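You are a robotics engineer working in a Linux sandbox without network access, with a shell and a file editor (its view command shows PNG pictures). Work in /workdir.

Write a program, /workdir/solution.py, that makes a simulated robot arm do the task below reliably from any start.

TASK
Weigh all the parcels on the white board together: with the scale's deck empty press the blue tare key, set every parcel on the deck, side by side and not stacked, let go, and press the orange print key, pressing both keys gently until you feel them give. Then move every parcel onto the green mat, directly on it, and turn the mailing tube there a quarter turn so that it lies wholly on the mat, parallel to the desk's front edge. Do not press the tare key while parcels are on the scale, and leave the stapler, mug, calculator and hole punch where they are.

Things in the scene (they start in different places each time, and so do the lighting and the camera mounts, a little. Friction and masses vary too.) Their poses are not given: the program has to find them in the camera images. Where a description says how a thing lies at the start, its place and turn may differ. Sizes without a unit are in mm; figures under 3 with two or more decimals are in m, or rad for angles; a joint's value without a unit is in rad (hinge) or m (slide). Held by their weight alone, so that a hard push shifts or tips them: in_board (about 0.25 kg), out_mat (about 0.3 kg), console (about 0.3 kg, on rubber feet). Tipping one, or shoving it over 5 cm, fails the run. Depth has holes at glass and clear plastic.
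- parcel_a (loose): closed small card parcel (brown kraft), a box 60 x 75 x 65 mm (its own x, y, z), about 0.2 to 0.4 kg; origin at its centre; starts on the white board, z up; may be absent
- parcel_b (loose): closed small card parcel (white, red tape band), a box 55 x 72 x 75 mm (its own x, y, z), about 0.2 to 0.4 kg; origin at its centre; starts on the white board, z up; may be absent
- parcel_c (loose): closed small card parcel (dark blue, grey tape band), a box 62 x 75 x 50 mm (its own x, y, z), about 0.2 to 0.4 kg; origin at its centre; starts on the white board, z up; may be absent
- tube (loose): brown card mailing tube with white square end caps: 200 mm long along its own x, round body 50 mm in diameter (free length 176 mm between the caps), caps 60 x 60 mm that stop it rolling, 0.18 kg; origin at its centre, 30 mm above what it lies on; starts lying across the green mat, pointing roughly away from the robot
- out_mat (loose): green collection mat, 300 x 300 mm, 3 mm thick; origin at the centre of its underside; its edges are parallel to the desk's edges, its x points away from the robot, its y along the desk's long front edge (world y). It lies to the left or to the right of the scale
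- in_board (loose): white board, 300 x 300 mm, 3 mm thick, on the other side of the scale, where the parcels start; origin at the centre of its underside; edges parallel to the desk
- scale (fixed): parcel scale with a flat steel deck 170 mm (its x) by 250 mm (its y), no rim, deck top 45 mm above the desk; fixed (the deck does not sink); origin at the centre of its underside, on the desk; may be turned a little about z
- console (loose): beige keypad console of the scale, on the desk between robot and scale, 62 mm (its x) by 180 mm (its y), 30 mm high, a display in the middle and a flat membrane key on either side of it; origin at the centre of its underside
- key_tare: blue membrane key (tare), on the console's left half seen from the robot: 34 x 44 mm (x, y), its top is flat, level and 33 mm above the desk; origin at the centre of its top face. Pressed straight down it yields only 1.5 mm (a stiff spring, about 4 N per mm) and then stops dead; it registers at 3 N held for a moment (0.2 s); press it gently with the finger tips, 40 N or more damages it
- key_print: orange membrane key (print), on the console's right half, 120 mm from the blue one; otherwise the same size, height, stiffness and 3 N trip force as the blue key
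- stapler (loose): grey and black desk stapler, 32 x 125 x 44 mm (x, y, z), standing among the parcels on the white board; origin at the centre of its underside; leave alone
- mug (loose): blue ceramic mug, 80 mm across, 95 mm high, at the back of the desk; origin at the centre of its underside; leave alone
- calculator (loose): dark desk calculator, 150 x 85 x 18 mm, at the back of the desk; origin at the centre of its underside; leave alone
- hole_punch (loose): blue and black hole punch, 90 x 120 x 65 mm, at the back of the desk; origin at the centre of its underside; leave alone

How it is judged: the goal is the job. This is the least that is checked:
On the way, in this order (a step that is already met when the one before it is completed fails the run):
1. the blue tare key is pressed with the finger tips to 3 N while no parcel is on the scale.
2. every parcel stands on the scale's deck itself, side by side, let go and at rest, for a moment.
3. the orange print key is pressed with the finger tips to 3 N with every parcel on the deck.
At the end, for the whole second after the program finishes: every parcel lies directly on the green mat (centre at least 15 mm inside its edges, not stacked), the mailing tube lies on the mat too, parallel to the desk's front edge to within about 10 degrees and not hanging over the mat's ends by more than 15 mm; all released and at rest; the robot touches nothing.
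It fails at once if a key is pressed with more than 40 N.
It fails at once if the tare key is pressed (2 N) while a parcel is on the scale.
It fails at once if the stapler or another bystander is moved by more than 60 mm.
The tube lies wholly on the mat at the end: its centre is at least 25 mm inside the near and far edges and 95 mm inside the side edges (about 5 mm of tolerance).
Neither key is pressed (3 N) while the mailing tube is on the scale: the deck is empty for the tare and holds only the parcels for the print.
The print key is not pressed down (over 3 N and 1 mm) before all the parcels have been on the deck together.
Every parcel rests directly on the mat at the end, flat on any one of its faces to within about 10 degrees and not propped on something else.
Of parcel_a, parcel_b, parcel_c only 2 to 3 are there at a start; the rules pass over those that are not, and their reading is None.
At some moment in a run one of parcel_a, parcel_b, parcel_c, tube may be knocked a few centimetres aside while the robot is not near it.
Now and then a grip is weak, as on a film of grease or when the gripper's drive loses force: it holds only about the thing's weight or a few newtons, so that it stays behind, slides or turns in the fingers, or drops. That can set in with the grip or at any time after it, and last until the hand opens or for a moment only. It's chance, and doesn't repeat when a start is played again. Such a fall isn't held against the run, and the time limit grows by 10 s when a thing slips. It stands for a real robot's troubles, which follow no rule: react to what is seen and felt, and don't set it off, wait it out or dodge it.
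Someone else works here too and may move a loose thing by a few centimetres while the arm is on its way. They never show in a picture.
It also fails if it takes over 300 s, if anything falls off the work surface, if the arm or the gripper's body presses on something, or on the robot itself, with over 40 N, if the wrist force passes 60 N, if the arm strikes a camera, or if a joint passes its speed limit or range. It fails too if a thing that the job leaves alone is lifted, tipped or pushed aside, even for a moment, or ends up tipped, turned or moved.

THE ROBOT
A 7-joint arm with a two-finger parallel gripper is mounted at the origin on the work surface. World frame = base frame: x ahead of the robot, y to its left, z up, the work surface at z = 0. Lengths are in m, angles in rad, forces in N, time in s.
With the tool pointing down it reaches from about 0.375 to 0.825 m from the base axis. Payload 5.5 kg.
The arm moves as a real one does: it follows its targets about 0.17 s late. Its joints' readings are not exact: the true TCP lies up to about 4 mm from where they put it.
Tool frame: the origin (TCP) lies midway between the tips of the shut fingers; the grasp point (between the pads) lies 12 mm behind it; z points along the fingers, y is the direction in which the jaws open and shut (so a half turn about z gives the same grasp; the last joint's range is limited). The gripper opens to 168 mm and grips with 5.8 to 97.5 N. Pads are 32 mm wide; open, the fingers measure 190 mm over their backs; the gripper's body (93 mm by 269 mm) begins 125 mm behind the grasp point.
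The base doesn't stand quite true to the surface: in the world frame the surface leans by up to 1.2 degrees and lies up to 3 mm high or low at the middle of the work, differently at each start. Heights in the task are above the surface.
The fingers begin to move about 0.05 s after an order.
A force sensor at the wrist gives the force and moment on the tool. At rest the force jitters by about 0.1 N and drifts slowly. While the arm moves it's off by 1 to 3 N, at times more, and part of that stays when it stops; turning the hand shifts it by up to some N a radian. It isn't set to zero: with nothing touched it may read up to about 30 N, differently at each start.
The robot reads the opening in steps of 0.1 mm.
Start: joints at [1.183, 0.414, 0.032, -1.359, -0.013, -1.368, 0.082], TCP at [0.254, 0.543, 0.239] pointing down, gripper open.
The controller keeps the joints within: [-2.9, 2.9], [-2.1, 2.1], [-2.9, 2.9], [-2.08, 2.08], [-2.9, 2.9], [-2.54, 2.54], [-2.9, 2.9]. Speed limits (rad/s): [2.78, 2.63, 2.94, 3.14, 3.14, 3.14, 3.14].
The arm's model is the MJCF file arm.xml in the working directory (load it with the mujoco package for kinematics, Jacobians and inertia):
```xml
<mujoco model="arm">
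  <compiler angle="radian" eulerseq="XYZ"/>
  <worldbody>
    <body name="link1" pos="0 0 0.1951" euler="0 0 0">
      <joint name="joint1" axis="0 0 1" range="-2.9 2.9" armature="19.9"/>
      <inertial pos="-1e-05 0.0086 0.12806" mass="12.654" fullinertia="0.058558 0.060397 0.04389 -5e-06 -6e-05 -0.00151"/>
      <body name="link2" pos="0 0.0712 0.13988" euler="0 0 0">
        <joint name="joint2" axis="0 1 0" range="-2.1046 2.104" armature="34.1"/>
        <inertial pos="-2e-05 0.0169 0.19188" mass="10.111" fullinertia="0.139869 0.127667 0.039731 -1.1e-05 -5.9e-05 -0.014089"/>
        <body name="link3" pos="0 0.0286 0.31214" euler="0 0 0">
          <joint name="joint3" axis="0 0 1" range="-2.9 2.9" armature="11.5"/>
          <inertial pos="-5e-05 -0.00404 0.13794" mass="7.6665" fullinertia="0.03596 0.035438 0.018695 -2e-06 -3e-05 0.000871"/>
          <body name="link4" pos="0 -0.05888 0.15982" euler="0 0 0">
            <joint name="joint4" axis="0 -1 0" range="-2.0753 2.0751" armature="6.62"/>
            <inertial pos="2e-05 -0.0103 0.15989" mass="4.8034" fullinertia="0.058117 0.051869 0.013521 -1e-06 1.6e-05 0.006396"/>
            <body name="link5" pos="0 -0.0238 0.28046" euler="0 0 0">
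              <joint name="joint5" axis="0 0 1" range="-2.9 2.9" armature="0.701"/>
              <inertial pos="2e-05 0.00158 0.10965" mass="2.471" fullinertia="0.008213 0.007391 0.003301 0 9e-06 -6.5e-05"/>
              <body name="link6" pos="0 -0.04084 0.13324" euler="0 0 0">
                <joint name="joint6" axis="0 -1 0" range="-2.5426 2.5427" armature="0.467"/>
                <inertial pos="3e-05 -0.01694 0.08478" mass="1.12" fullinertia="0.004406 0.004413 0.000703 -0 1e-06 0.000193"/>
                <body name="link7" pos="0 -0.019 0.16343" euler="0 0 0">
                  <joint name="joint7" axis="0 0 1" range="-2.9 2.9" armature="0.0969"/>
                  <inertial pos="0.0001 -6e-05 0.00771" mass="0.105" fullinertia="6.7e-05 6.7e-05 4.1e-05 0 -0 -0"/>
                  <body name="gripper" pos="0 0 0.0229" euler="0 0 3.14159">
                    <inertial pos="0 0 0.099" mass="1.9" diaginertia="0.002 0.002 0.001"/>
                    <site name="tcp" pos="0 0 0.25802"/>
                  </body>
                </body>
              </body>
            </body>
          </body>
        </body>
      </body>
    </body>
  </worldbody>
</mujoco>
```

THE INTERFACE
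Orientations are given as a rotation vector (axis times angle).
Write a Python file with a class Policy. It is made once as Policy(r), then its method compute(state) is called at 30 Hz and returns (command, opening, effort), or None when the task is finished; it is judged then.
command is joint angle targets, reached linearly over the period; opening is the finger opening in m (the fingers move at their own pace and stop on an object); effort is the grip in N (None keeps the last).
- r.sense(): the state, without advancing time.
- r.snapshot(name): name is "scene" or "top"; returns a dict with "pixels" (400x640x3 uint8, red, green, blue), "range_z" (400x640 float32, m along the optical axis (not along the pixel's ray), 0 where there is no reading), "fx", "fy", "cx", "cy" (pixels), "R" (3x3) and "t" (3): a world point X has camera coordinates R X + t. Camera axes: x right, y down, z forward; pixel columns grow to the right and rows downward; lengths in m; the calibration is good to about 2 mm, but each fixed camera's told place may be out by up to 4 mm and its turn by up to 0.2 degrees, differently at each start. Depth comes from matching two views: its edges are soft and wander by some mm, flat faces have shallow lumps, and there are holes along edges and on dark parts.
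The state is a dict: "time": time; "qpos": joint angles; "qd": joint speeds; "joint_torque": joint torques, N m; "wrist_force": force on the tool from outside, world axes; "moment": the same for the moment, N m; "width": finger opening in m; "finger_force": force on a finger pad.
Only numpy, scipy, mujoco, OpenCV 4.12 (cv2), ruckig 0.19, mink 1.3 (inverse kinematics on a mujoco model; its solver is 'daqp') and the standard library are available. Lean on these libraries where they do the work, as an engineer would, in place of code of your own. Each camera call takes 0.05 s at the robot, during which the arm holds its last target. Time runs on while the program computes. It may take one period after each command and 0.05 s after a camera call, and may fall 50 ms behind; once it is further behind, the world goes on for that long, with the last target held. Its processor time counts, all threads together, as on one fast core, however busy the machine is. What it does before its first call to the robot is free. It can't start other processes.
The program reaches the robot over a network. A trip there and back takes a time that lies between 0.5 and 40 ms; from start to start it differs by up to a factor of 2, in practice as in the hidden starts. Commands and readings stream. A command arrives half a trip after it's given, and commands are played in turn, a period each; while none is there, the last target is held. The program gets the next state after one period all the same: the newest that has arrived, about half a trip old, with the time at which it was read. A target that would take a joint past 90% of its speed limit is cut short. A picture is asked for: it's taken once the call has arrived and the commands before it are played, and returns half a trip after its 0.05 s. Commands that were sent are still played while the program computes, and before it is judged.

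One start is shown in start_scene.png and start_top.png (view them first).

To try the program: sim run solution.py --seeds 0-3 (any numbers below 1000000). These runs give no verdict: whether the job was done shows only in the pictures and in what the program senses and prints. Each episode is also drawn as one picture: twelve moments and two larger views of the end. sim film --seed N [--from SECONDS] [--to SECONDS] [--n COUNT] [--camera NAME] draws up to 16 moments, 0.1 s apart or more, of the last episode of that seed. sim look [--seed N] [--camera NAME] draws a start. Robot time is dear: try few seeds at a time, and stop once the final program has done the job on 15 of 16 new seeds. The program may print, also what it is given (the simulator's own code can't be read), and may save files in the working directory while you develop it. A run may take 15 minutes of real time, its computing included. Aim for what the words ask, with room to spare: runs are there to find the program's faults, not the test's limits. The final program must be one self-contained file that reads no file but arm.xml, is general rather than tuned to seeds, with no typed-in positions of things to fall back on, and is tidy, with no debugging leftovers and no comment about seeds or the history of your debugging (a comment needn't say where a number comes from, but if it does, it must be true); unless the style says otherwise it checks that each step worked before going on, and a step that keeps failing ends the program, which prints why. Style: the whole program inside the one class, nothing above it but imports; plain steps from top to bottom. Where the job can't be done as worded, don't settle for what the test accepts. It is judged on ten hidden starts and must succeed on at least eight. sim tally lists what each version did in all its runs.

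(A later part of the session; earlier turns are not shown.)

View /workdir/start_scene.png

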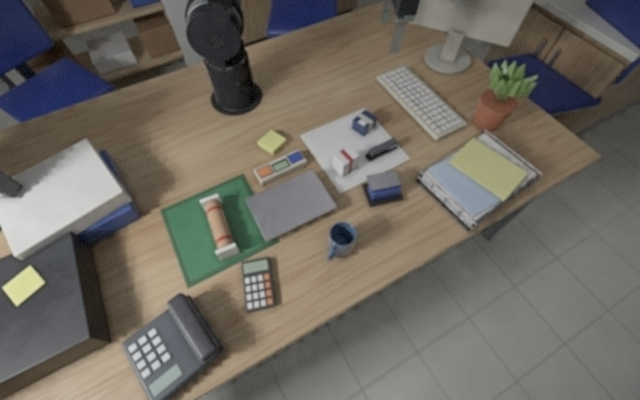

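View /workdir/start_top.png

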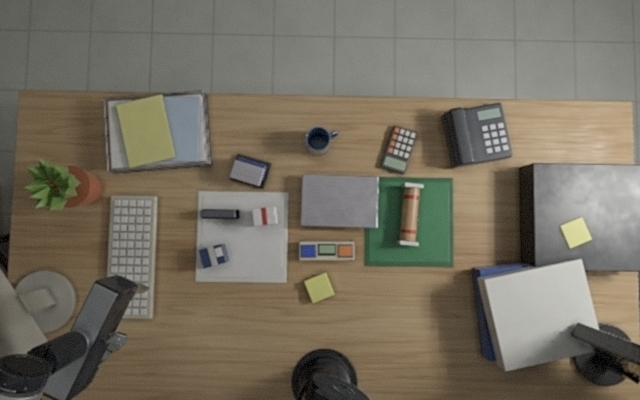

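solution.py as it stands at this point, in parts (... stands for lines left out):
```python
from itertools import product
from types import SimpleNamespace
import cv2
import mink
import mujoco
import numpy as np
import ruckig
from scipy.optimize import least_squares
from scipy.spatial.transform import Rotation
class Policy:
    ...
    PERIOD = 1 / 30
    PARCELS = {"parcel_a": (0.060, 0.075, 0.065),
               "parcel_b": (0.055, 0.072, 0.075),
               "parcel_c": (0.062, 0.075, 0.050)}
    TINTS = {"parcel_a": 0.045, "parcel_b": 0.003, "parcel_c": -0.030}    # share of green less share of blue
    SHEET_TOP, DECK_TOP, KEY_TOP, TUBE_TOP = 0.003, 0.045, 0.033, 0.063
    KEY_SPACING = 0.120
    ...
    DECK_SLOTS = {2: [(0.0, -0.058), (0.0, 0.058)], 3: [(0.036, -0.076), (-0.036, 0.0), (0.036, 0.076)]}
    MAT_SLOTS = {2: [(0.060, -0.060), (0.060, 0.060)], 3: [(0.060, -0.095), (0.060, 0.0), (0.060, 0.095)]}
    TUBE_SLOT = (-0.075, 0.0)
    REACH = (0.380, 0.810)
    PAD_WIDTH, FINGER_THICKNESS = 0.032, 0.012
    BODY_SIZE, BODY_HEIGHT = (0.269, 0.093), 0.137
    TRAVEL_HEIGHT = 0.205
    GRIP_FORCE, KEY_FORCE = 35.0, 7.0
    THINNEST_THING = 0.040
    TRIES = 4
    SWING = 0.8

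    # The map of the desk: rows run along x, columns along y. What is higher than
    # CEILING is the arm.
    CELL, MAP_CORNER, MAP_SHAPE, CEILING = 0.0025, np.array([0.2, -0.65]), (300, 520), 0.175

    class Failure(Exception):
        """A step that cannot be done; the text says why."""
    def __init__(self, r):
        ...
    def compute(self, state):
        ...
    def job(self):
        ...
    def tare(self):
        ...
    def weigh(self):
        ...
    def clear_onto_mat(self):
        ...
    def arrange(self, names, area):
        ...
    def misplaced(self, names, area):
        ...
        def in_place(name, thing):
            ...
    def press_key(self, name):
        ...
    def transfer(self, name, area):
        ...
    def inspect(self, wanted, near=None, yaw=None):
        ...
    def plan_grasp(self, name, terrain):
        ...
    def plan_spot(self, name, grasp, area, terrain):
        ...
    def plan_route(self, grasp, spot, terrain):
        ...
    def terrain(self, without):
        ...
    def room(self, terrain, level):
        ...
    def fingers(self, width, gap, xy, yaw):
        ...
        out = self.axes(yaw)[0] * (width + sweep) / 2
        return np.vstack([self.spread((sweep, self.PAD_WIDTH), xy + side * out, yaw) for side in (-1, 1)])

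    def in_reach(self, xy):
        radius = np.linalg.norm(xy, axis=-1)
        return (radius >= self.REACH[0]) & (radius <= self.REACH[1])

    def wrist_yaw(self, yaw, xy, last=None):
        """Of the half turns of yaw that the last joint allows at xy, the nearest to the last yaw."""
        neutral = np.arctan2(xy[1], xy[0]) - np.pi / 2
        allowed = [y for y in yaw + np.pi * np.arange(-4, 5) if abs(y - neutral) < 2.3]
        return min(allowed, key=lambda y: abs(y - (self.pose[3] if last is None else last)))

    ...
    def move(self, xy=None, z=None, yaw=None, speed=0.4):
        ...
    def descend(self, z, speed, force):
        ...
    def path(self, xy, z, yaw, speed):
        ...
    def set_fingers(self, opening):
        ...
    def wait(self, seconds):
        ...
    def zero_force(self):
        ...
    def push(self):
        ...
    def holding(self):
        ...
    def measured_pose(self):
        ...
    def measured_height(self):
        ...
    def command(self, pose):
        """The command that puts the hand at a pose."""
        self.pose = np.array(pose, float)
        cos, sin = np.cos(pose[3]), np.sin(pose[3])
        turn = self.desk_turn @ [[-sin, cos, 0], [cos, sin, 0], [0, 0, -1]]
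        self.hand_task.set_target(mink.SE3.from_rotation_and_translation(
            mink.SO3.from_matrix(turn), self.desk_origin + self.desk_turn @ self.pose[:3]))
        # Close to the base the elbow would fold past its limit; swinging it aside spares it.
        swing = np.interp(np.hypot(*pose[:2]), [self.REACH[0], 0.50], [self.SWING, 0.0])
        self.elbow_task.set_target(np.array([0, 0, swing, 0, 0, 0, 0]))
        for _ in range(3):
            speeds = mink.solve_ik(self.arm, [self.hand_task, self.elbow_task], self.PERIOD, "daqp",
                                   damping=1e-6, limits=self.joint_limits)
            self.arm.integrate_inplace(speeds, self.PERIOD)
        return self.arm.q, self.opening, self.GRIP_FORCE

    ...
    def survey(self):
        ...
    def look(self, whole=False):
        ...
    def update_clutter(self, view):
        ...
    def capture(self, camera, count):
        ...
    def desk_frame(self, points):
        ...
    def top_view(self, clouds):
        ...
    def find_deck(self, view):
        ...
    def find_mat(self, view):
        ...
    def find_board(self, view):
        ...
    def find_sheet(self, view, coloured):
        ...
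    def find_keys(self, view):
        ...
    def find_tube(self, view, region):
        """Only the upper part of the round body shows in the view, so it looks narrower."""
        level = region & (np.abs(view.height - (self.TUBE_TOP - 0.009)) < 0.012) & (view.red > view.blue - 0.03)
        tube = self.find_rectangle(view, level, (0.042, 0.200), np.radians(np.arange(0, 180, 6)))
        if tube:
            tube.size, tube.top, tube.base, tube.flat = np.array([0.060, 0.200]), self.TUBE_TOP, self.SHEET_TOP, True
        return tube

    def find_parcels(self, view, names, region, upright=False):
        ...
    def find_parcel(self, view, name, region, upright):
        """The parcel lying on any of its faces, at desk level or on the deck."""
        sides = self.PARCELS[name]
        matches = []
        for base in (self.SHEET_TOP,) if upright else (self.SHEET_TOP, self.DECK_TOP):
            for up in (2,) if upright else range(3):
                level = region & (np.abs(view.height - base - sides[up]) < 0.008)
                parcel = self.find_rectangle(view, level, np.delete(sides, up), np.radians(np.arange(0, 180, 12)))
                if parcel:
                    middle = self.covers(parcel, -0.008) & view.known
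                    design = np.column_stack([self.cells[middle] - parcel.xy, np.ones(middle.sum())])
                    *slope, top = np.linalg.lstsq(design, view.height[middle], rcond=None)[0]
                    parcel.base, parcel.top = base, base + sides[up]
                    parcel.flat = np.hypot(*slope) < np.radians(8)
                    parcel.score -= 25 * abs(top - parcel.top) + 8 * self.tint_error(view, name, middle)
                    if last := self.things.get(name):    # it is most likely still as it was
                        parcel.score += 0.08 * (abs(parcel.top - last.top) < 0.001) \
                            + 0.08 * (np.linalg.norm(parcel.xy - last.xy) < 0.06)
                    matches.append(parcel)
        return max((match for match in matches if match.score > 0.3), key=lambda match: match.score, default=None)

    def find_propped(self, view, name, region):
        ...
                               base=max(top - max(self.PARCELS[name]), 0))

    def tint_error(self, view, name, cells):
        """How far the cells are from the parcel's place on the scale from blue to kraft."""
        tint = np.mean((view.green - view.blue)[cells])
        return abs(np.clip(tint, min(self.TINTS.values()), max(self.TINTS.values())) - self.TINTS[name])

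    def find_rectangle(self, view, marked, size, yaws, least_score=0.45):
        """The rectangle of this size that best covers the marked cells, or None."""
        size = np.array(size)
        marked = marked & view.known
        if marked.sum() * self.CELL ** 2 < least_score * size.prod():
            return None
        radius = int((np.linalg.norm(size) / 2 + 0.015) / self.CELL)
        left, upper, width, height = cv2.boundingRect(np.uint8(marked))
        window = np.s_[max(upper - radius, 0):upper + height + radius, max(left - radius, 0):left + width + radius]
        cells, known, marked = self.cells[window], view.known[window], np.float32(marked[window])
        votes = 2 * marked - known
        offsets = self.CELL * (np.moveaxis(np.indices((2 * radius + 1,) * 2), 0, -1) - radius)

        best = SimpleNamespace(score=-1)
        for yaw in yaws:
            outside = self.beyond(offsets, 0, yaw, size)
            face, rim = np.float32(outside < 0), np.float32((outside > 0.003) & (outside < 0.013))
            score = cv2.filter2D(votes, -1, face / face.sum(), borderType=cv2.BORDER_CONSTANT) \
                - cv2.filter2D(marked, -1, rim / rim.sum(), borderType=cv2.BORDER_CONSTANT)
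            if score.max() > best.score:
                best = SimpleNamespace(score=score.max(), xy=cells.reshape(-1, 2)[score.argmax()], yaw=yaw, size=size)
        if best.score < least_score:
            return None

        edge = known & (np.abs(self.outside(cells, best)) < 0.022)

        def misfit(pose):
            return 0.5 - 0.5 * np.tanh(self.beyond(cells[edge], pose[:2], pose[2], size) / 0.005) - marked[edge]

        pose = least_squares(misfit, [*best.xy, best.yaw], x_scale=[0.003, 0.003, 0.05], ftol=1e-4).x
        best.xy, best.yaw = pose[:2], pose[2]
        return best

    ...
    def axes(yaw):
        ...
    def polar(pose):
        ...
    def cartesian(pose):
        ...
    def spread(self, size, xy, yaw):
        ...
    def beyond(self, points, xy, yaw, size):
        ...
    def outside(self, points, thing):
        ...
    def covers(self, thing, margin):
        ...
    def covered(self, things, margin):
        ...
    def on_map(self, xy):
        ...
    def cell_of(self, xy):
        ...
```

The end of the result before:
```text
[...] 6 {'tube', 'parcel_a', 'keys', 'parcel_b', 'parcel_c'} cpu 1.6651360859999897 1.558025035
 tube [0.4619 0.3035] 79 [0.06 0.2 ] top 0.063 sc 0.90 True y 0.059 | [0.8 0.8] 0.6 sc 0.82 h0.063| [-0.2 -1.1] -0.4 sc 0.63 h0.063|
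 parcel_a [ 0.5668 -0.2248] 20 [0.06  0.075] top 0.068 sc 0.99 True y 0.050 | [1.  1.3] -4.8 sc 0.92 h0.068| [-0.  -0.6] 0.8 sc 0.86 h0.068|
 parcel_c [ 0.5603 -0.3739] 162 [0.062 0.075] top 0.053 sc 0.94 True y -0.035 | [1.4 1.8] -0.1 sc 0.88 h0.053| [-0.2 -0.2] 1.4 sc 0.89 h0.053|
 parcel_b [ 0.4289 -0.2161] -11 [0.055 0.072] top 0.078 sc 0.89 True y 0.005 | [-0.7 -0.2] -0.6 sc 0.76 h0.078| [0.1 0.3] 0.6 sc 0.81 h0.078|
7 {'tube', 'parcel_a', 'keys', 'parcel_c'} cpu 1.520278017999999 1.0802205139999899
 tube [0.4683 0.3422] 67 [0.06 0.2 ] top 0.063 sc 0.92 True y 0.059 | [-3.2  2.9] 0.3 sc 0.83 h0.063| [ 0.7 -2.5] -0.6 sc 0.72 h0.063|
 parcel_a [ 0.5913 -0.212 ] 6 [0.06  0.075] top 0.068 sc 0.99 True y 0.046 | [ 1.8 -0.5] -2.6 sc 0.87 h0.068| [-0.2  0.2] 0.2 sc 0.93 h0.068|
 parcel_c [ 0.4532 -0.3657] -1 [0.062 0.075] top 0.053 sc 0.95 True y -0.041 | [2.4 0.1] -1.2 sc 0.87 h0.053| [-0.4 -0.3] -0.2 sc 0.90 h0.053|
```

```bash
cd /workdir; python - <<'E'
s=open('solution.py').read()
def rep(a,b):
    global s
    assert a in s,a
    s=s.replace(a,b)
rep("    SWING = 0.8\n","")
rep('''        # Close to the base the elbow would fold past its limit; swinging it aside spares it.
        swing = np.interp(np.hypot(*pose[:2]), [self.REACH[0], 0.50], [self.SWING, 0.0])
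        self.elbow_task.set_target(np.array([0, 0, swing, 0, 0, 0, 0]))
''','''        self.elbow_task.set_target(np.array([0, 0, self.elbow_swing(pose[:2]), 0, 0, 0, 0]))
''')
rep('''    def wrist_yaw(self''','''    def elbow_swing(self, xy):
        """Close to the base the elbow would fold past its limit, unless joint 3 swings it aside."""
        return np.interp(np.hypot(*xy), [self.REACH[0], 0.50], [-0.7, 0.0])

    def wrist_yaw(self''')
rep("- np.pi / 2\n        allowed","- np.pi / 2 + 0.6 * self.elbow_swing(xy)\n        allowed")
rep("abs(y - neutral) < 2.3","abs(y - neutral) < 2.6")
rep("np.radians(np.arange(0, 180, 6)))","np.radians(np.arange(0, 180, 6)), 0.35)")
rep('''        matches = []
        for base''','''        last = self.things.get(name)    # where the view leaves doubt, it is most likely still as it was
        matches = []
        for base''')
rep('''np.delete(sides, up), np.radians(np.arange(0, 180, 12)))''','''np.delete(sides, up), np.radians(np.arange(0, 180, 12)),
                                             likely_yaw=last and last.yaw + np.pi / 2 * (last.size[0] > last.size[1]))''')
rep("np.delete(sides, up)","np.sort(np.delete(sides, up))")
rep("if last := self.things.get(name):    # it is most likely still as it was","if last:")
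rep("least_score=0.45):","least_score=0.45, likely_yaw=None):")
rep('''            if score.max() > best.score:''','''            if likely_yaw is not None:
                score -= 0.05 * np.sin(yaw - likely_yaw) ** 2
            if score.max() > best.score:''')
open('solution.py','w').write(s)
E
cat > devtail.py <<'E'


import pickle, time as _t
_Base = Policy
class Policy(_Base):
    def __init__(self, r):
        super().__init__(r); self.log=[]; self.looks=[]; self.tag='data/run_%d.pkl'%(_t.time_ns()%10**10); self.ev=[]
    def compute(self, state):
        try: out=super().compute(state)
        except Exception:
            import traceback; print(traceback.format_exc()); out=None
        if out is None:
            pickle.dump(dict(log=self.log,looks=self.looks,ev=self.ev),open(self.tag,'wb')); print(self.tag)
        else:
            self.log.append([state['time'],*self.pose,*self.measured_pose(),*state['wrist_force'],*state['moment'],state['width'],state['finger_force'],self.opening])
        return out
    def top_view(self,c):
        self.lastview=super().top_view(c); return self.lastview
    def look(self,whole=False):
        old=dict(self.things); om=self.mat.xy.copy(); ok=dict(self.keys); seen=super().look(whole); t=self.state['time']
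        s=''
        for n in seen-{'keys'}:
            a,b=old[n],self.things[n]; d=(b.xy-a.xy)*1000; dy=(np.degrees(b.yaw-a.yaw)+45)%90-45
            if np.linalg.norm(d)>4.5 or abs(dy)>6 or abs(a.top-b.top)>.001 or not b.flat: s+=f' {n}:d={d.round()} {dy:.0f}deg top={b.top:.3f} flat={b.flat} sc={getattr(b,"score",0):.2f}'
        if np.linalg.norm(om-self.mat.xy)>.003: s+=f' mat {(self.mat.xy-om).round(3)}'
        if np.linalg.norm(ok['tare']-self.keys['tare'])>.004: s+=f" keys {(self.keys['tare']-ok['tare']).round(3)}"
        miss=set(self.things)-seen
        if s or whole: print(f'  look {t:.1f}{" whole" if whole else ""} missing {sorted(miss)}{s}')
        v=self.lastview
        self.looks.append(dict(t=t,seen=seen,things={k:SimpleNamespace(**vars(x)) for k,x in self.things.items()},keys=dict(self.keys),deck=self.deck,mat=SimpleNamespace(**vars(self.mat)),clutter=self.clutter.astype(np.float16),view={k:(x if x.dtype==bool else x.astype(np.float16)) for k,x in vars(v).items()}))
        return seen
    def plan_route(self,g,s,t):
        r=super().plan_route(g,s,t); self.ev.append((self.state['time'],g,s,r)); return r
E
cat > mk.sh <<'E'
cat solution.py devtail.py > dev.py
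E
sh mk.sh; time sim run dev.py --seeds 0
```

```text
seed 0: ran (157.62 s, 11.57 s of it while the program computed)
  peaks (forces smoothed over 0.04 s; joint_speed as a share of its limit): {'wrist_N': 26.63, 'joint_speed': 0.66}; upsets: ['parcel_a knocked at 60.1 s']
  printed:
    12.2 s, tare key: 9.6 N, gave 1.2 mm
      look 28.9 missing [] parcel_b:d=[ 1. -6.] 0deg top=0.120 flat=True sc=0.96
      look 45.0 missing [] parcel_c:d=[ 3. -4.] -1deg top=0.095 flat=True sc=1.02
      look 60.7 missing [] parcel_c:d=[-6. -1.] 9deg top=0.095 flat=True sc=1.03 parcel_a:d=[-43.   8.] 31deg top=0.110 flat=True sc=0.97
    86.3 s, print key: 9.9 N, gave 1.2 mm
      look 154.9 whole missing []
    Done at 154.9 s
    data/run_7215928642.pkl
seed 0 drawn, picture: /workdir/pics/film_9_0.png
1 run

real	5m25.437s
user	0m0.068s
sys	0m0.013s
```

View /workdir/pics/film_9_0.png

```bash
cd /workdir; python -c "import matplotlib; print(matplotlib.__version__)"; cat > plot.py <<'E'
import pickle,sys,numpy as np,cv2
d=pickle.load(open(sys.argv[1],'rb')); L=np.array(d['log'])
t0,t1=(float(sys.argv[2]),float(sys.argv[3])) if len(sys.argv)>2 else (0,999)
L=L[(L[:,0]>t0)&(L[:,0]<t1)]; t=L[:,0]; W=1700;H=230
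def panel(ys,name):
    im=np.full((H,W,3),255,np.uint8); lo=min(y.min() for y in ys); hi=max(y.max() for y in ys)+1e-9
    for k in np.linspace(lo,hi,5):
        y=int(H-10-(k-lo)/(hi-lo)*(H-20)); cv2.line(im,(0,y),(W,y),(220,220,220)); cv2.putText(im,f'{k:.4g}',(0,y+4),0,.4,(0,0,0))
    st=10 if t[-1]-t[0]>60 else 1
    for k in np.arange(np.ceil(t[0]/st)*st,t[-1],st):
        x=int(60+(k-t[0])/(t[-1]-t[0])*(W-70)); cv2.line(im,(x,0),(x,H),(220,220,220)); cv2.putText(im,f'{k:.0f}',(x,H-2),0,.4,(0,0,0))
    for y,c in zip(ys,[(200,0,0),(0,0,220),(0,150,0)]):
        cv2.polylines(im,[np.int32(np.c_[60+(t-t[0])/(t[-1]-t[0])*(W-70),H-10-(y-lo)/(hi-lo)*(H-20)])],False,c)
    cv2.putText(im,name,(70,15),0,.5,(0,0,0)); return im
F=L[:,9:12]-L[0,9:12];M=L[:,12:15]-L[0,12:15]
cv2.imwrite('a.png',np.vstack([panel([L[:,3],L[:,7]],'z'),panel([F[:,2]],'Fz'),panel([F[:,0],F[:,1]],'Fxy'),panel(list(M.T),'M'),panel([L[:,17],L[:,15]],'width'),panel([L[:,16]],'finger force')]))
E
python plot.py data/run_7215928642.pkl
```

View /workdir/a.png

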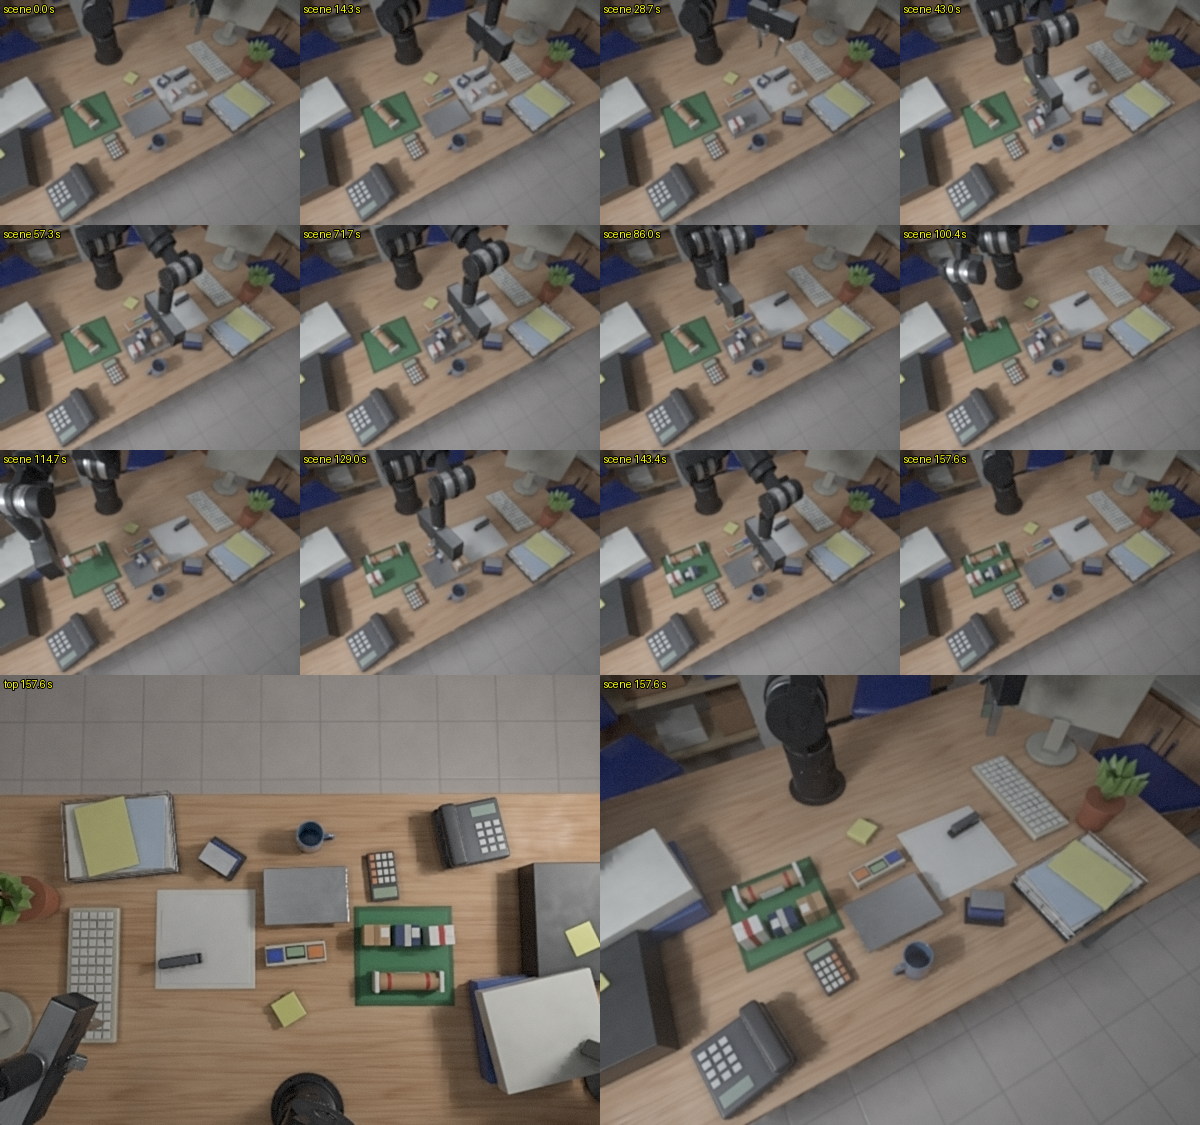

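```text
Traceback (most recent call last):
  File "<string>", line 1, in <module>
    import matplotlib; print(matplotlib.__version__)
    ^^^^^^^^^^^^^^^^^
ModuleNotFoundError: No module named 'matplotlib'
```

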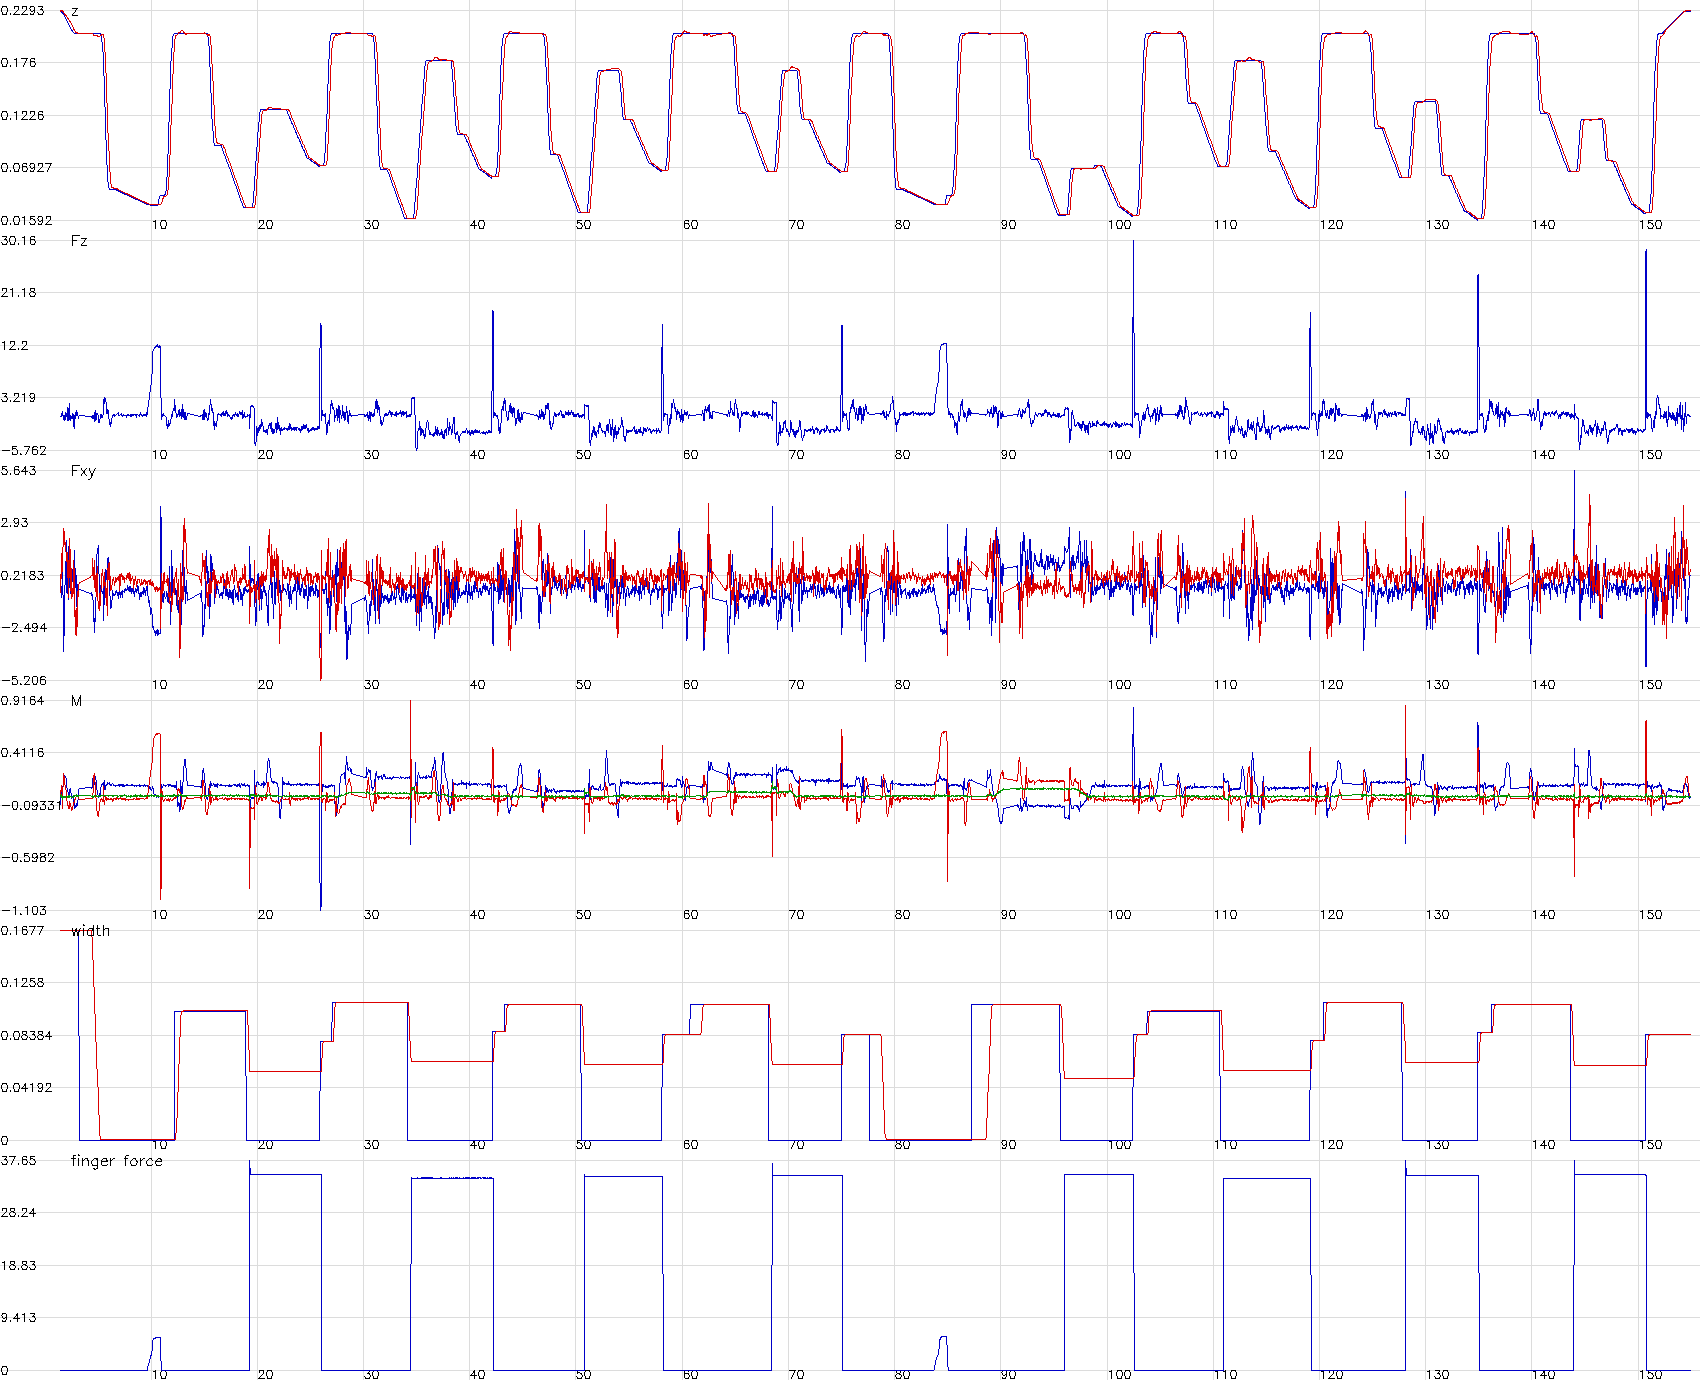

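```bash
cd /workdir; python - <<'E'
import pickle,numpy as np
np.set_printoptions(precision=2,suppress=True,linewidth=200)
d=pickle.load(open('data/run_7215928642.pkl','rb')); L=np.array(d['log'])
for a,b in ((9.2,11.3),(102.0,102.9),(25.6,26.3),(150.5,151.2),(18.8,19.8)):
    print()
    for r in L[(L[:,0]>a)&(L[:,0]<b)]: print(f'{r[0]:.3f} cmd {r[3]*1e3:.2f} z {r[7]*1e3:.2f} F {r[11]-L[0,11]:.1f} w {r[15]*1e3:.1f} ff {r[16]:.1f}', (r[5:7]-r[1:3])*1e3)
for t,g,s,r in d['ev']: print(round(t),g.xy,round(g.z,4),g.opening,g.offset,s.xy,round(s.yaw,2),r)
E
```

```text

9.233 cmd 33.84 z 34.86 F 0.1 w 0.4 ff 0.0 [-0.02  0.17]
9.267 cmd 33.67 z 34.70 F 0.2 w 0.4 ff 0.0 [-0.02  0.17]
9.300 cmd 33.50 z 34.53 F 0.2 w 0.4 ff 0.0 [-0.02  0.17]
9.333 cmd 33.34 z 34.36 F 0.1 w 0.4 ff 0.0 [-0.02  0.17]
9.367 cmd 33.17 z 34.20 F 0.1 w 0.4 ff 0.0 [-0.02  0.17]
9.400 cmd 33.00 z 34.03 F 0.3 w 0.4 ff 0.0 [-0.02  0.17]
9.433 cmd 32.84 z 33.86 F 0.2 w 0.4 ff 0.0 [-0.02  0.17]
9.467 cmd 32.67 z 33.69 F 0.2 w 0.4 ff 0.0 [-0.02  0.17]
9.500 cmd 32.50 z 33.53 F 0.1 w 0.4 ff 0.0 [-0.02  0.17]
9.533 cmd 32.34 z 33.36 F -0.0 w 0.4 ff 0.0 [-0.02  0.17]
9.567 cmd 32.17 z 33.19 F 0.3 w 0.4 ff 0.0 [-0.02  0.17]
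9.600 cmd 32.00 z 33.03 F 0.5 w 0.4 ff 0.0 [-0.02  0.17]
9.633 cmd 31.84 z 32.86 F 0.2 w 0.4 ff 0.0 [-0.02  0.17]
9.667 cmd 31.67 z 32.70 F 0.6 w 0.4 ff 0.2 [-0.02  0.17]
9.700 cmd 31.54 z 32.54 F 1.3 w 0.4 ff 0.5 [-0.01  0.17]
9.733 cmd 31.43 z 32.38 F 1.7 w 0.4 ff 0.8 [-0.01  0.17]
9.767 cmd 31.36 z 32.23 F 2.5 w 0.4 ff 1.1 [-0.01  0.17]
9.800 cmd 31.29 z 32.09 F 2.9 w 0.4 ff 1.4 [-0.01  0.17]
9.833 cmd 31.24 z 31.95 F 3.7 w 0.4 ff 1.7 [-0.01  0.17]
9.867 cmd 31.18 z 31.81 F 3.7 w 0.4 ff 1.9 [-0.01  0.17]
9.900 cmd 31.13 z 31.70 F 4.3 w 0.4 ff 2.1 [-0.    0.17]
9.933 cmd 31.09 z 31.59 F 4.7 w 0.4 ff 2.3 [-0.    0.17]
9.967 cmd 31.04 z 31.50 F 5.0 w 0.4 ff 2.5 [-0.    0.17]
10.000 cmd 31.00 z 31.43 F 5.5 w 0.4 ff 2.7 [-0.    0.17]
10.033 cmd 30.96 z 31.36 F 5.6 w 0.4 ff 2.8 [0.   0.17]
10.067 cmd 30.93 z 31.30 F 6.1 w 0.4 ff 2.9 [0.   0.17]
10.100 cmd 30.93 z 31.26 F 8.0 w 0.4 ff 3.9 [0.   0.17]
10.133 cmd 30.93 z 31.23 F 9.7 w 0.4 ff 4.8 [0.01 0.17]
10.167 cmd 30.93 z 31.22 F 10.8 w 0.4 ff 5.3 [0.01 0.17]
10.200 cmd 30.93 z 31.22 F 11.2 w 0.4 ff 5.5 [0.01 0.18]
10.233 cmd 30.93 z 31.22 F 11.3 w 0.4 ff 5.5 [0.01 0.18]
10.267 cmd 30.93 z 31.21 F 11.3 w 0.4 ff 5.6 [0.02 0.18]
10.300 cmd 30.93 z 31.21 F 11.6 w 0.4 ff 5.6 [0.02 0.18]
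10.333 cmd 30.93 z 31.21 F 11.4 w 0.4 ff 5.7 [0.02 0.18]
10.367 cmd 30.93 z 31.21 F 11.8 w 0.4 ff 5.7 [0.02 0.18]
10.400 cmd 30.93 z 31.21 F 11.8 w 0.4 ff 5.8 [0.02 0.18]
10.433 cmd 30.93 z 31.21 F 11.7 w 0.4 ff 5.8 [0.02 0.18]
10.467 cmd 30.93 z 31.21 F 12.0 w 0.4 ff 5.8 [0.02 0.18]
10.500 cmd 30.93 z 31.21 F 12.0 w 0.4 ff 5.8 [0.02 0.18]
10.533 cmd 30.93 z 31.21 F 11.8 w 0.4 ff 5.8 [0.02 0.18]
10.567 cmd 30.93 z 31.21 F 11.9 w 0.4 ff 5.8 [0.02 0.18]
10.600 cmd 30.98 z 31.21 F 12.2 w 0.4 ff 5.8 [0.02 0.18]
10.633 cmd 31.33 z 31.21 F 12.0 w 0.4 ff 5.8 [0.02 0.18]
10.667 cmd 32.26 z 31.21 F 11.9 w 0.4 ff 5.8 [0.02 0.18]
10.700 cmd 33.80 z 31.21 F 11.8 w 0.4 ff 5.8 [0.02 0.18]
10.733 cmd 35.68 z 31.21 F 11.6 w 0.4 ff 5.8 [0.02 0.18]
10.767 cmd 37.60 z 31.21 F 12.0 w 0.4 ff 5.8 [0.02 0.18]
10.800 cmd 39.25 z 31.21 F 11.7 w 0.4 ff 5.8 [0.02 0.18]
10.833 cmd 40.36 z 31.21 F 11.8 w 0.4 ff 5.8 [0.02 0.18]
10.867 cmd 40.83 z 31.29 F 5.7 w 0.4 ff 3.0 [0.01 0.19]
10.900 cmd 40.93 z 31.63 F 4.4 w 0.4 ff 2.3 [-0.12  0.23]
10.933 cmd 40.93 z 32.20 F 1.8 w 0.4 ff 1.2 [-0.55  0.3 ]
10.967 cmd 40.93 z 33.00 F -0.6 w 0.4 ff 0.0 [-1.57  0.14]
11.000 cmd 40.93 z 34.00 F -0.7 w 0.4 ff 0.0 [-2.52 -0.14]
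11.033 cmd 40.93 z 35.12 F 0.1 w 0.4 ff 0.0 [-2.79 -0.3 ]
11.067 cmd 40.93 z 36.27 F -0.2 w 0.4 ff 0.0 [-2.49 -0.3 ]
11.100 cmd 40.93 z 37.32 F 0.0 w 0.4 ff 0.0 [-1.94 -0.2 ]
11.133 cmd 40.93 z 38.23 F 0.3 w 0.4 ff 0.0 [-1.38 -0.08]
11.167 cmd 40.93 z 38.94 F 0.1 w 0.4 ff 0.0 [-0.91  0.03]
11.200 cmd 40.93 z 39.45 F -0.0 w 0.4 ff 0.0 [-0.59  0.09]
11.233 cmd 40.93 z 39.80 F 0.1 w 0.4 ff 0.0 [-0.4   0.11]
11.267 cmd 40.98 z 40.01 F 0.1 w 0.4 ff 0.0 [-0.33  0.1 ]

102.033 cmd 22.32 z 24.01 F -1.5 w 49.3 ff 35.0 [0.25 0.31]
102.067 cmd 22.05 z 23.74 F -1.5 w 49.3 ff 35.0 [0.21 0.25]
102.100 cmd 21.79 z 23.48 F -1.6 w 49.3 ff 35.0 [0.16 0.19]
102.133 cmd 21.52 z 23.21 F -1.5 w 49.3 ff 35.0 [0.12 0.14]
102.167 cmd 21.25 z 22.94 F -1.4 w 49.3 ff 35.0 [0.08 0.09]
102.200 cmd 20.99 z 22.68 F -1.5 w 49.3 ff 35.0 [0.05 0.05]
102.233 cmd 20.72 z 22.41 F -1.6 w 49.3 ff 35.0 [0.03 0.03]
102.267 cmd 20.45 z 22.14 F -1.4 w 49.3 ff 35.0 [0.01 0.01]
102.300 cmd 20.19 z 21.88 F -1.5 w 49.3 ff 35.0 [ 0. -0.]
102.333 cmd 19.92 z 21.61 F -1.7 w 49.3 ff 35.0 [-0.   -0.01]
102.367 cmd 19.65 z 21.34 F -2.0 w 49.3 ff 35.0 [-0.01 -0.01]
102.400 cmd 19.39 z 21.07 F -1.6 w 49.3 ff 35.0 [-0.01 -0.01]
102.433 cmd 20.83 z 20.83 F 8.5 w 49.3 ff 35.0 [-0.01 -0.04]
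102.467 cmd 20.83 z 20.72 F 25.2 w 49.3 ff 35.0 [-0.05 -0.04]
102.500 cmd 20.83 z 20.68 F 30.1 w 49.3 ff 35.0 [-0.06 -0.04]
102.533 cmd 20.83 z 20.68 F 28.7 w 49.3 ff 35.0 [-0.06 -0.04]
102.567 cmd 20.83 z 20.55 F -0.3 w 51.8 ff 0.0 [-0.06 -0.01]
102.600 cmd 20.83 z 20.52 F -0.3 w 56.7 ff 0.0 [ 0.03 -0.07]
102.633 cmd 20.83 z 20.53 F 0.4 w 62.9 ff 0.0 [ 0.05 -0.08]
102.667 cmd 20.83 z 20.53 F 0.6 w 69.6 ff 0.0 [ 0.06 -0.08]
102.700 cmd 20.83 z 20.53 F 0.1 w 76.4 ff 0.0 [ 0.05 -0.08]
102.733 cmd 20.83 z 20.53 F 0.2 w 80.2 ff 0.0 [ 0.05 -0.07]
102.767 cmd 20.88 z 20.53 F 0.5 w 82.1 ff 0.0 [ 0.05 -0.07]
102.800 cmd 21.23 z 20.53 F 0.3 w 83.0 ff 0.0 [ 0.05 -0.08]
102.833 cmd 22.17 z 20.53 F 0.4 w 83.5 ff 0.0 [ 0.05 -0.08]
102.867 cmd 23.99 z 20.53 F 0.3 w 83.8 ff 0.0 [ 0.05 -0.07]

25.625 cmd 71.82 z 73.53 F -2.1 w 54.8 ff 35.0 [-0.07 -0.67]
25.658 cmd 71.55 z 73.27 F -2.3 w 54.8 ff 35.0 [-0.07 -0.67]
25.692 cmd 71.29 z 73.00 F -1.9 w 54.8 ff 35.0 [-0.07 -0.68]
25.725 cmd 71.02 z 72.73 F -1.9 w 54.8 ff 35.0 [-0.08 -0.68]
25.758 cmd 70.75 z 72.47 F -1.8 w 54.8 ff 35.0 [-0.08 -0.69]
25.792 cmd 70.49 z 72.20 F -2.2 w 54.8 ff 35.0 [-0.07 -0.69]
25.825 cmd 70.22 z 71.94 F -2.1 w 54.8 ff 35.0 [-0.07 -0.67]
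25.858 cmd 69.95 z 71.67 F -2.0 w 54.8 ff 35.0 [-0.07 -0.59]
25.892 cmd 71.46 z 71.46 F 7.2 w 54.8 ff 35.0 [-0.06 -0.56]
25.925 cmd 71.46 z 71.42 F 15.9 w 54.8 ff 35.0 [-0.06 -0.56]
25.958 cmd 71.46 z 71.41 F 15.6 w 54.8 ff 35.0 [-0.06 -0.56]
25.992 cmd 71.46 z 71.42 F 15.5 w 54.8 ff 35.0 [-0.06 -0.56]
26.025 cmd 71.46 z 71.26 F -0.8 w 57.3 ff 0.0 [ 0.03 -0.34]
26.058 cmd 71.46 z 71.24 F 0.4 w 62.2 ff 0.0 [ 0.15 -0.27]
26.092 cmd 71.46 z 71.27 F 0.9 w 68.4 ff 0.0 [ 0.18 -0.22]
26.125 cmd 71.46 z 71.24 F -0.0 w 73.7 ff 0.0 [ 0.17 -0.14]
26.158 cmd 71.46 z 71.25 F 0.0 w 76.4 ff 0.0 [ 0.18 -0.09]
26.192 cmd 71.50 z 71.25 F 0.1 w 77.7 ff 0.0 [ 0.19 -0.06]
26.225 cmd 71.85 z 71.25 F 0.2 w 78.3 ff 0.0 [ 0.18 -0.03]
26.258 cmd 72.79 z 71.25 F 0.3 w 78.7 ff 0.0 [ 0.19 -0.01]
26.292 cmd 74.61 z 71.25 F -0.0 w 78.9 ff 0.0 [ 0.19 -0.01]

150.525 cmd 23.22 z 24.92 F -2.5 w 59.8 ff 35.0 [-0.   -0.04]
150.558 cmd 22.95 z 24.65 F -2.3 w 59.8 ff 35.0 [-0.01 -0.05]
150.592 cmd 22.69 z 24.38 F -2.5 w 59.8 ff 35.0 [-0.01 -0.05]
150.625 cmd 22.42 z 24.12 F -2.4 w 59.8 ff 35.0 [-0.01 -0.05]
150.658 cmd 22.15 z 23.85 F -2.3 w 59.8 ff 35.0 [-0.01 -0.06]
150.692 cmd 23.63 z 23.63 F 10.1 w 59.8 ff 35.0 [-0.01 -0.09]
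150.725 cmd 23.63 z 23.58 F 28.0 w 59.8 ff 35.0 [-0.02 -0.1 ]
150.758 cmd 23.63 z 23.57 F 28.5 w 59.8 ff 35.0 [-0.02 -0.1 ]
150.792 cmd 23.63 z 23.57 F 28.5 w 59.8 ff 35.0 [-0.03 -0.1 ]
150.825 cmd 23.63 z 23.41 F -0.2 w 62.3 ff 0.0 [ 0.03 -0.01]
150.858 cmd 23.63 z 23.37 F -0.5 w 67.2 ff 0.0 [0.17 0.01]
150.892 cmd 23.63 z 23.39 F 0.6 w 73.3 ff 0.0 [0.23 0.05]
150.925 cmd 23.63 z 23.39 F 0.5 w 78.7 ff 0.0 [0.24 0.06]
150.958 cmd 23.63 z 23.38 F -0.1 w 81.4 ff 0.0 [0.23 0.08]
150.992 cmd 23.68 z 23.38 F 0.3 w 82.7 ff 0.0 [0.23 0.08]
151.025 cmd 24.02 z 23.38 F 0.3 w 83.3 ff 0.0 [0.23 0.07]
151.058 cmd 24.96 z 23.38 F 0.1 w 83.6 ff 0.0 [0.23 0.08]
151.092 cmd 26.79 z 23.38 F 0.2 w 83.8 ff 0.0 [0.23 0.08]
151.125 cmd 29.70 z 23.38 F 0.1 w 83.9 ff 0.0 [0.23 0.08]
151.158 cmd 33.73 z 23.38 F 0.2 w 83.9 ff 0.0 [0.23 0.08]
151.192 cmd 38.87 z 23.38 F 0.2 w 83.9 ff 0.0 [0.23 0.07]

18.825 cmd 28.50 z 31.25 F -0.0 w 103.0 ff 0.0 [-0.02 -0.12]
18.858 cmd 28.50 z 30.41 F -0.2 w 103.0 ff 0.0 [-0.1  -0.16]
18.892 cmd 28.50 z 29.73 F -0.1 w 103.0 ff 0.0 [-0.18 -0.21]
18.925 cmd 28.50 z 29.22 F -0.2 w 103.0 ff 0.0 [-0.23 -0.24]
18.958 cmd 28.50 z 28.88 F -0.1 w 103.0 ff 0.0 [-0.24 -0.25]
18.992 cmd 28.50 z 28.69 F -0.1 w 103.0 ff 0.0 [-0.2  -0.24]
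19.025 cmd 28.50 z 28.61 F -0.1 w 103.0 ff 0.0 [-0.13 -0.2 ]
19.058 cmd 28.50 z 28.61 F 0.3 w 100.5 ff 0.0 [-0.04 -0.16]
19.092 cmd 28.50 z 28.60 F -0.2 w 95.6 ff 0.0 [ 0.02 -0.12]
19.125 cmd 28.50 z 28.61 F 0.1 w 89.4 ff 0.0 [ 0.07 -0.1 ]
19.158 cmd 28.50 z 28.60 F 0.1 w 82.7 ff 0.0 [ 0.1  -0.08]
19.192 cmd 28.50 z 28.60 F 0.0 w 75.8 ff 0.0 [ 0.12 -0.07]
19.225 cmd 28.50 z 28.60 F 0.2 w 68.5 ff 0.0 [ 0.14 -0.07]
19.258 cmd 28.50 z 28.61 F -0.0 w 61.4 ff 0.0 [ 0.15 -0.06]
19.292 cmd 28.50 z 28.58 F -2.1 w 54.8 ff 37.7 [ 0.14 -0.03]
19.325 cmd 28.50 z 28.58 F 1.4 w 54.8 ff 35.0 [0.17 0.02]
19.358 cmd 28.50 z 28.57 F 1.4 w 54.8 ff 35.0 [0.17 0.01]
19.392 cmd 28.50 z 28.58 F 1.7 w 54.8 ff 35.0 [0.17 0.02]
19.425 cmd 28.50 z 28.58 F 1.6 w 54.8 ff 35.0 [0.17 0.02]
19.458 cmd 28.55 z 28.58 F 1.7 w 54.8 ff 35.0 [0.17 0.02]
19.492 cmd 28.90 z 28.58 F 1.6 w 54.8 ff 35.0 [0.17 0.02]
19.525 cmd 29.83 z 28.58 F 1.5 w 54.8 ff 35.0 [0.17 0.02]
19.558 cmd 31.66 z 28.58 F 1.7 w 54.8 ff 35.0 [0.17 0.02]
19.592 cmd 34.57 z 28.58 F 1.5 w 54.8 ff 35.0 [0.17 0.02]
19.625 cmd 38.44 z 28.58 F 1.5 w 54.8 ff 35.0 [0.17 0.02]
19.658 cmd 42.97 z 28.58 F 1.6 w 54.8 ff 35.0 [0.17 0.02]
19.692 cmd 47.88 z 28.58 F 1.1 w 54.8 ff 35.0 [0.17 0.02]
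19.725 cmd 52.88 z 28.74 F -3.5 w 54.8 ff 35.0 [-0.2  -0.12]
19.758 cmd 57.87 z 29.47 F -4.4 w 54.8 ff 35.0 [-1.59 -0.76]
19.792 cmd 62.88 z 31.19 F -5.0 w 54.8 ff 35.0 [-3.13 -1.44]
13 [0.57 0.23] 0.0285 0.10300000000000001 [0. 0.] [ 0.67 -0.07] 0.03 ([(array([ 0.67, -0.07]), np.float64(0.03460063350757111))], np.float64(0.12799899968504905))
29 [0.43 0.24] 0.017 0.11 [0. 0.] [0.59 0.  ] 0.03 ([(array([0.54, 0.16]), np.float64(0.24029891456403696)), (array([0.59, 0.  ]), np.float64(0.03460063350757111))], np.float64(0.178))
45 [0.58 0.4 ] 0.0235 0.108 [0. 0.] [0.66 0.08] 0.03 ([(array([0.66, 0.08]), np.float64(0.03460063350757111))], np.float64(0.168))
63 [0.61 0.1 ] 0.0655 0.108 [ 0.   -0.02] [0.66 0.1 ] 0.03 ([(array([0.66, 0.1 ]), np.float64(0.03460063350757111))], np.float64(0.168))
90 [ 0.45 -0.31] 0.021 0.108 [0. 0.] [ 0.37 -0.29] -0.0 ([(array([ 0.37, -0.29]), np.float64(-0.003995125661677394))], np.float64(0.068))
105 [ 0.67 -0.09] 0.0705 0.10300000000000001 [0.   0.01] [ 0.51 -0.4 ] -0.0 ([(array([ 0.5 , -0.19]), np.float64(-0.01192761999577598)), (array([ 0.51, -0.4 ]), np.float64(-0.003995125661677394))], np.float64(0.178))
122 [ 0.59 -0.01] 0.059 0.11 [0.   0.01] [ 0.51 -0.3 ] -0.0 ([(array([ 0.51, -0.3 ]), np.float64(-0.003995125661677394))], np.float64(0.136))
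138 [0.66 0.08] 0.0655 0.108 [0. 0.] [ 0.51 -0.2 ] -0.0 ([(array([ 0.51, -0.2 ]), np.float64(-0.003995125661677394))], np.float64(0.11799899968504907))
```

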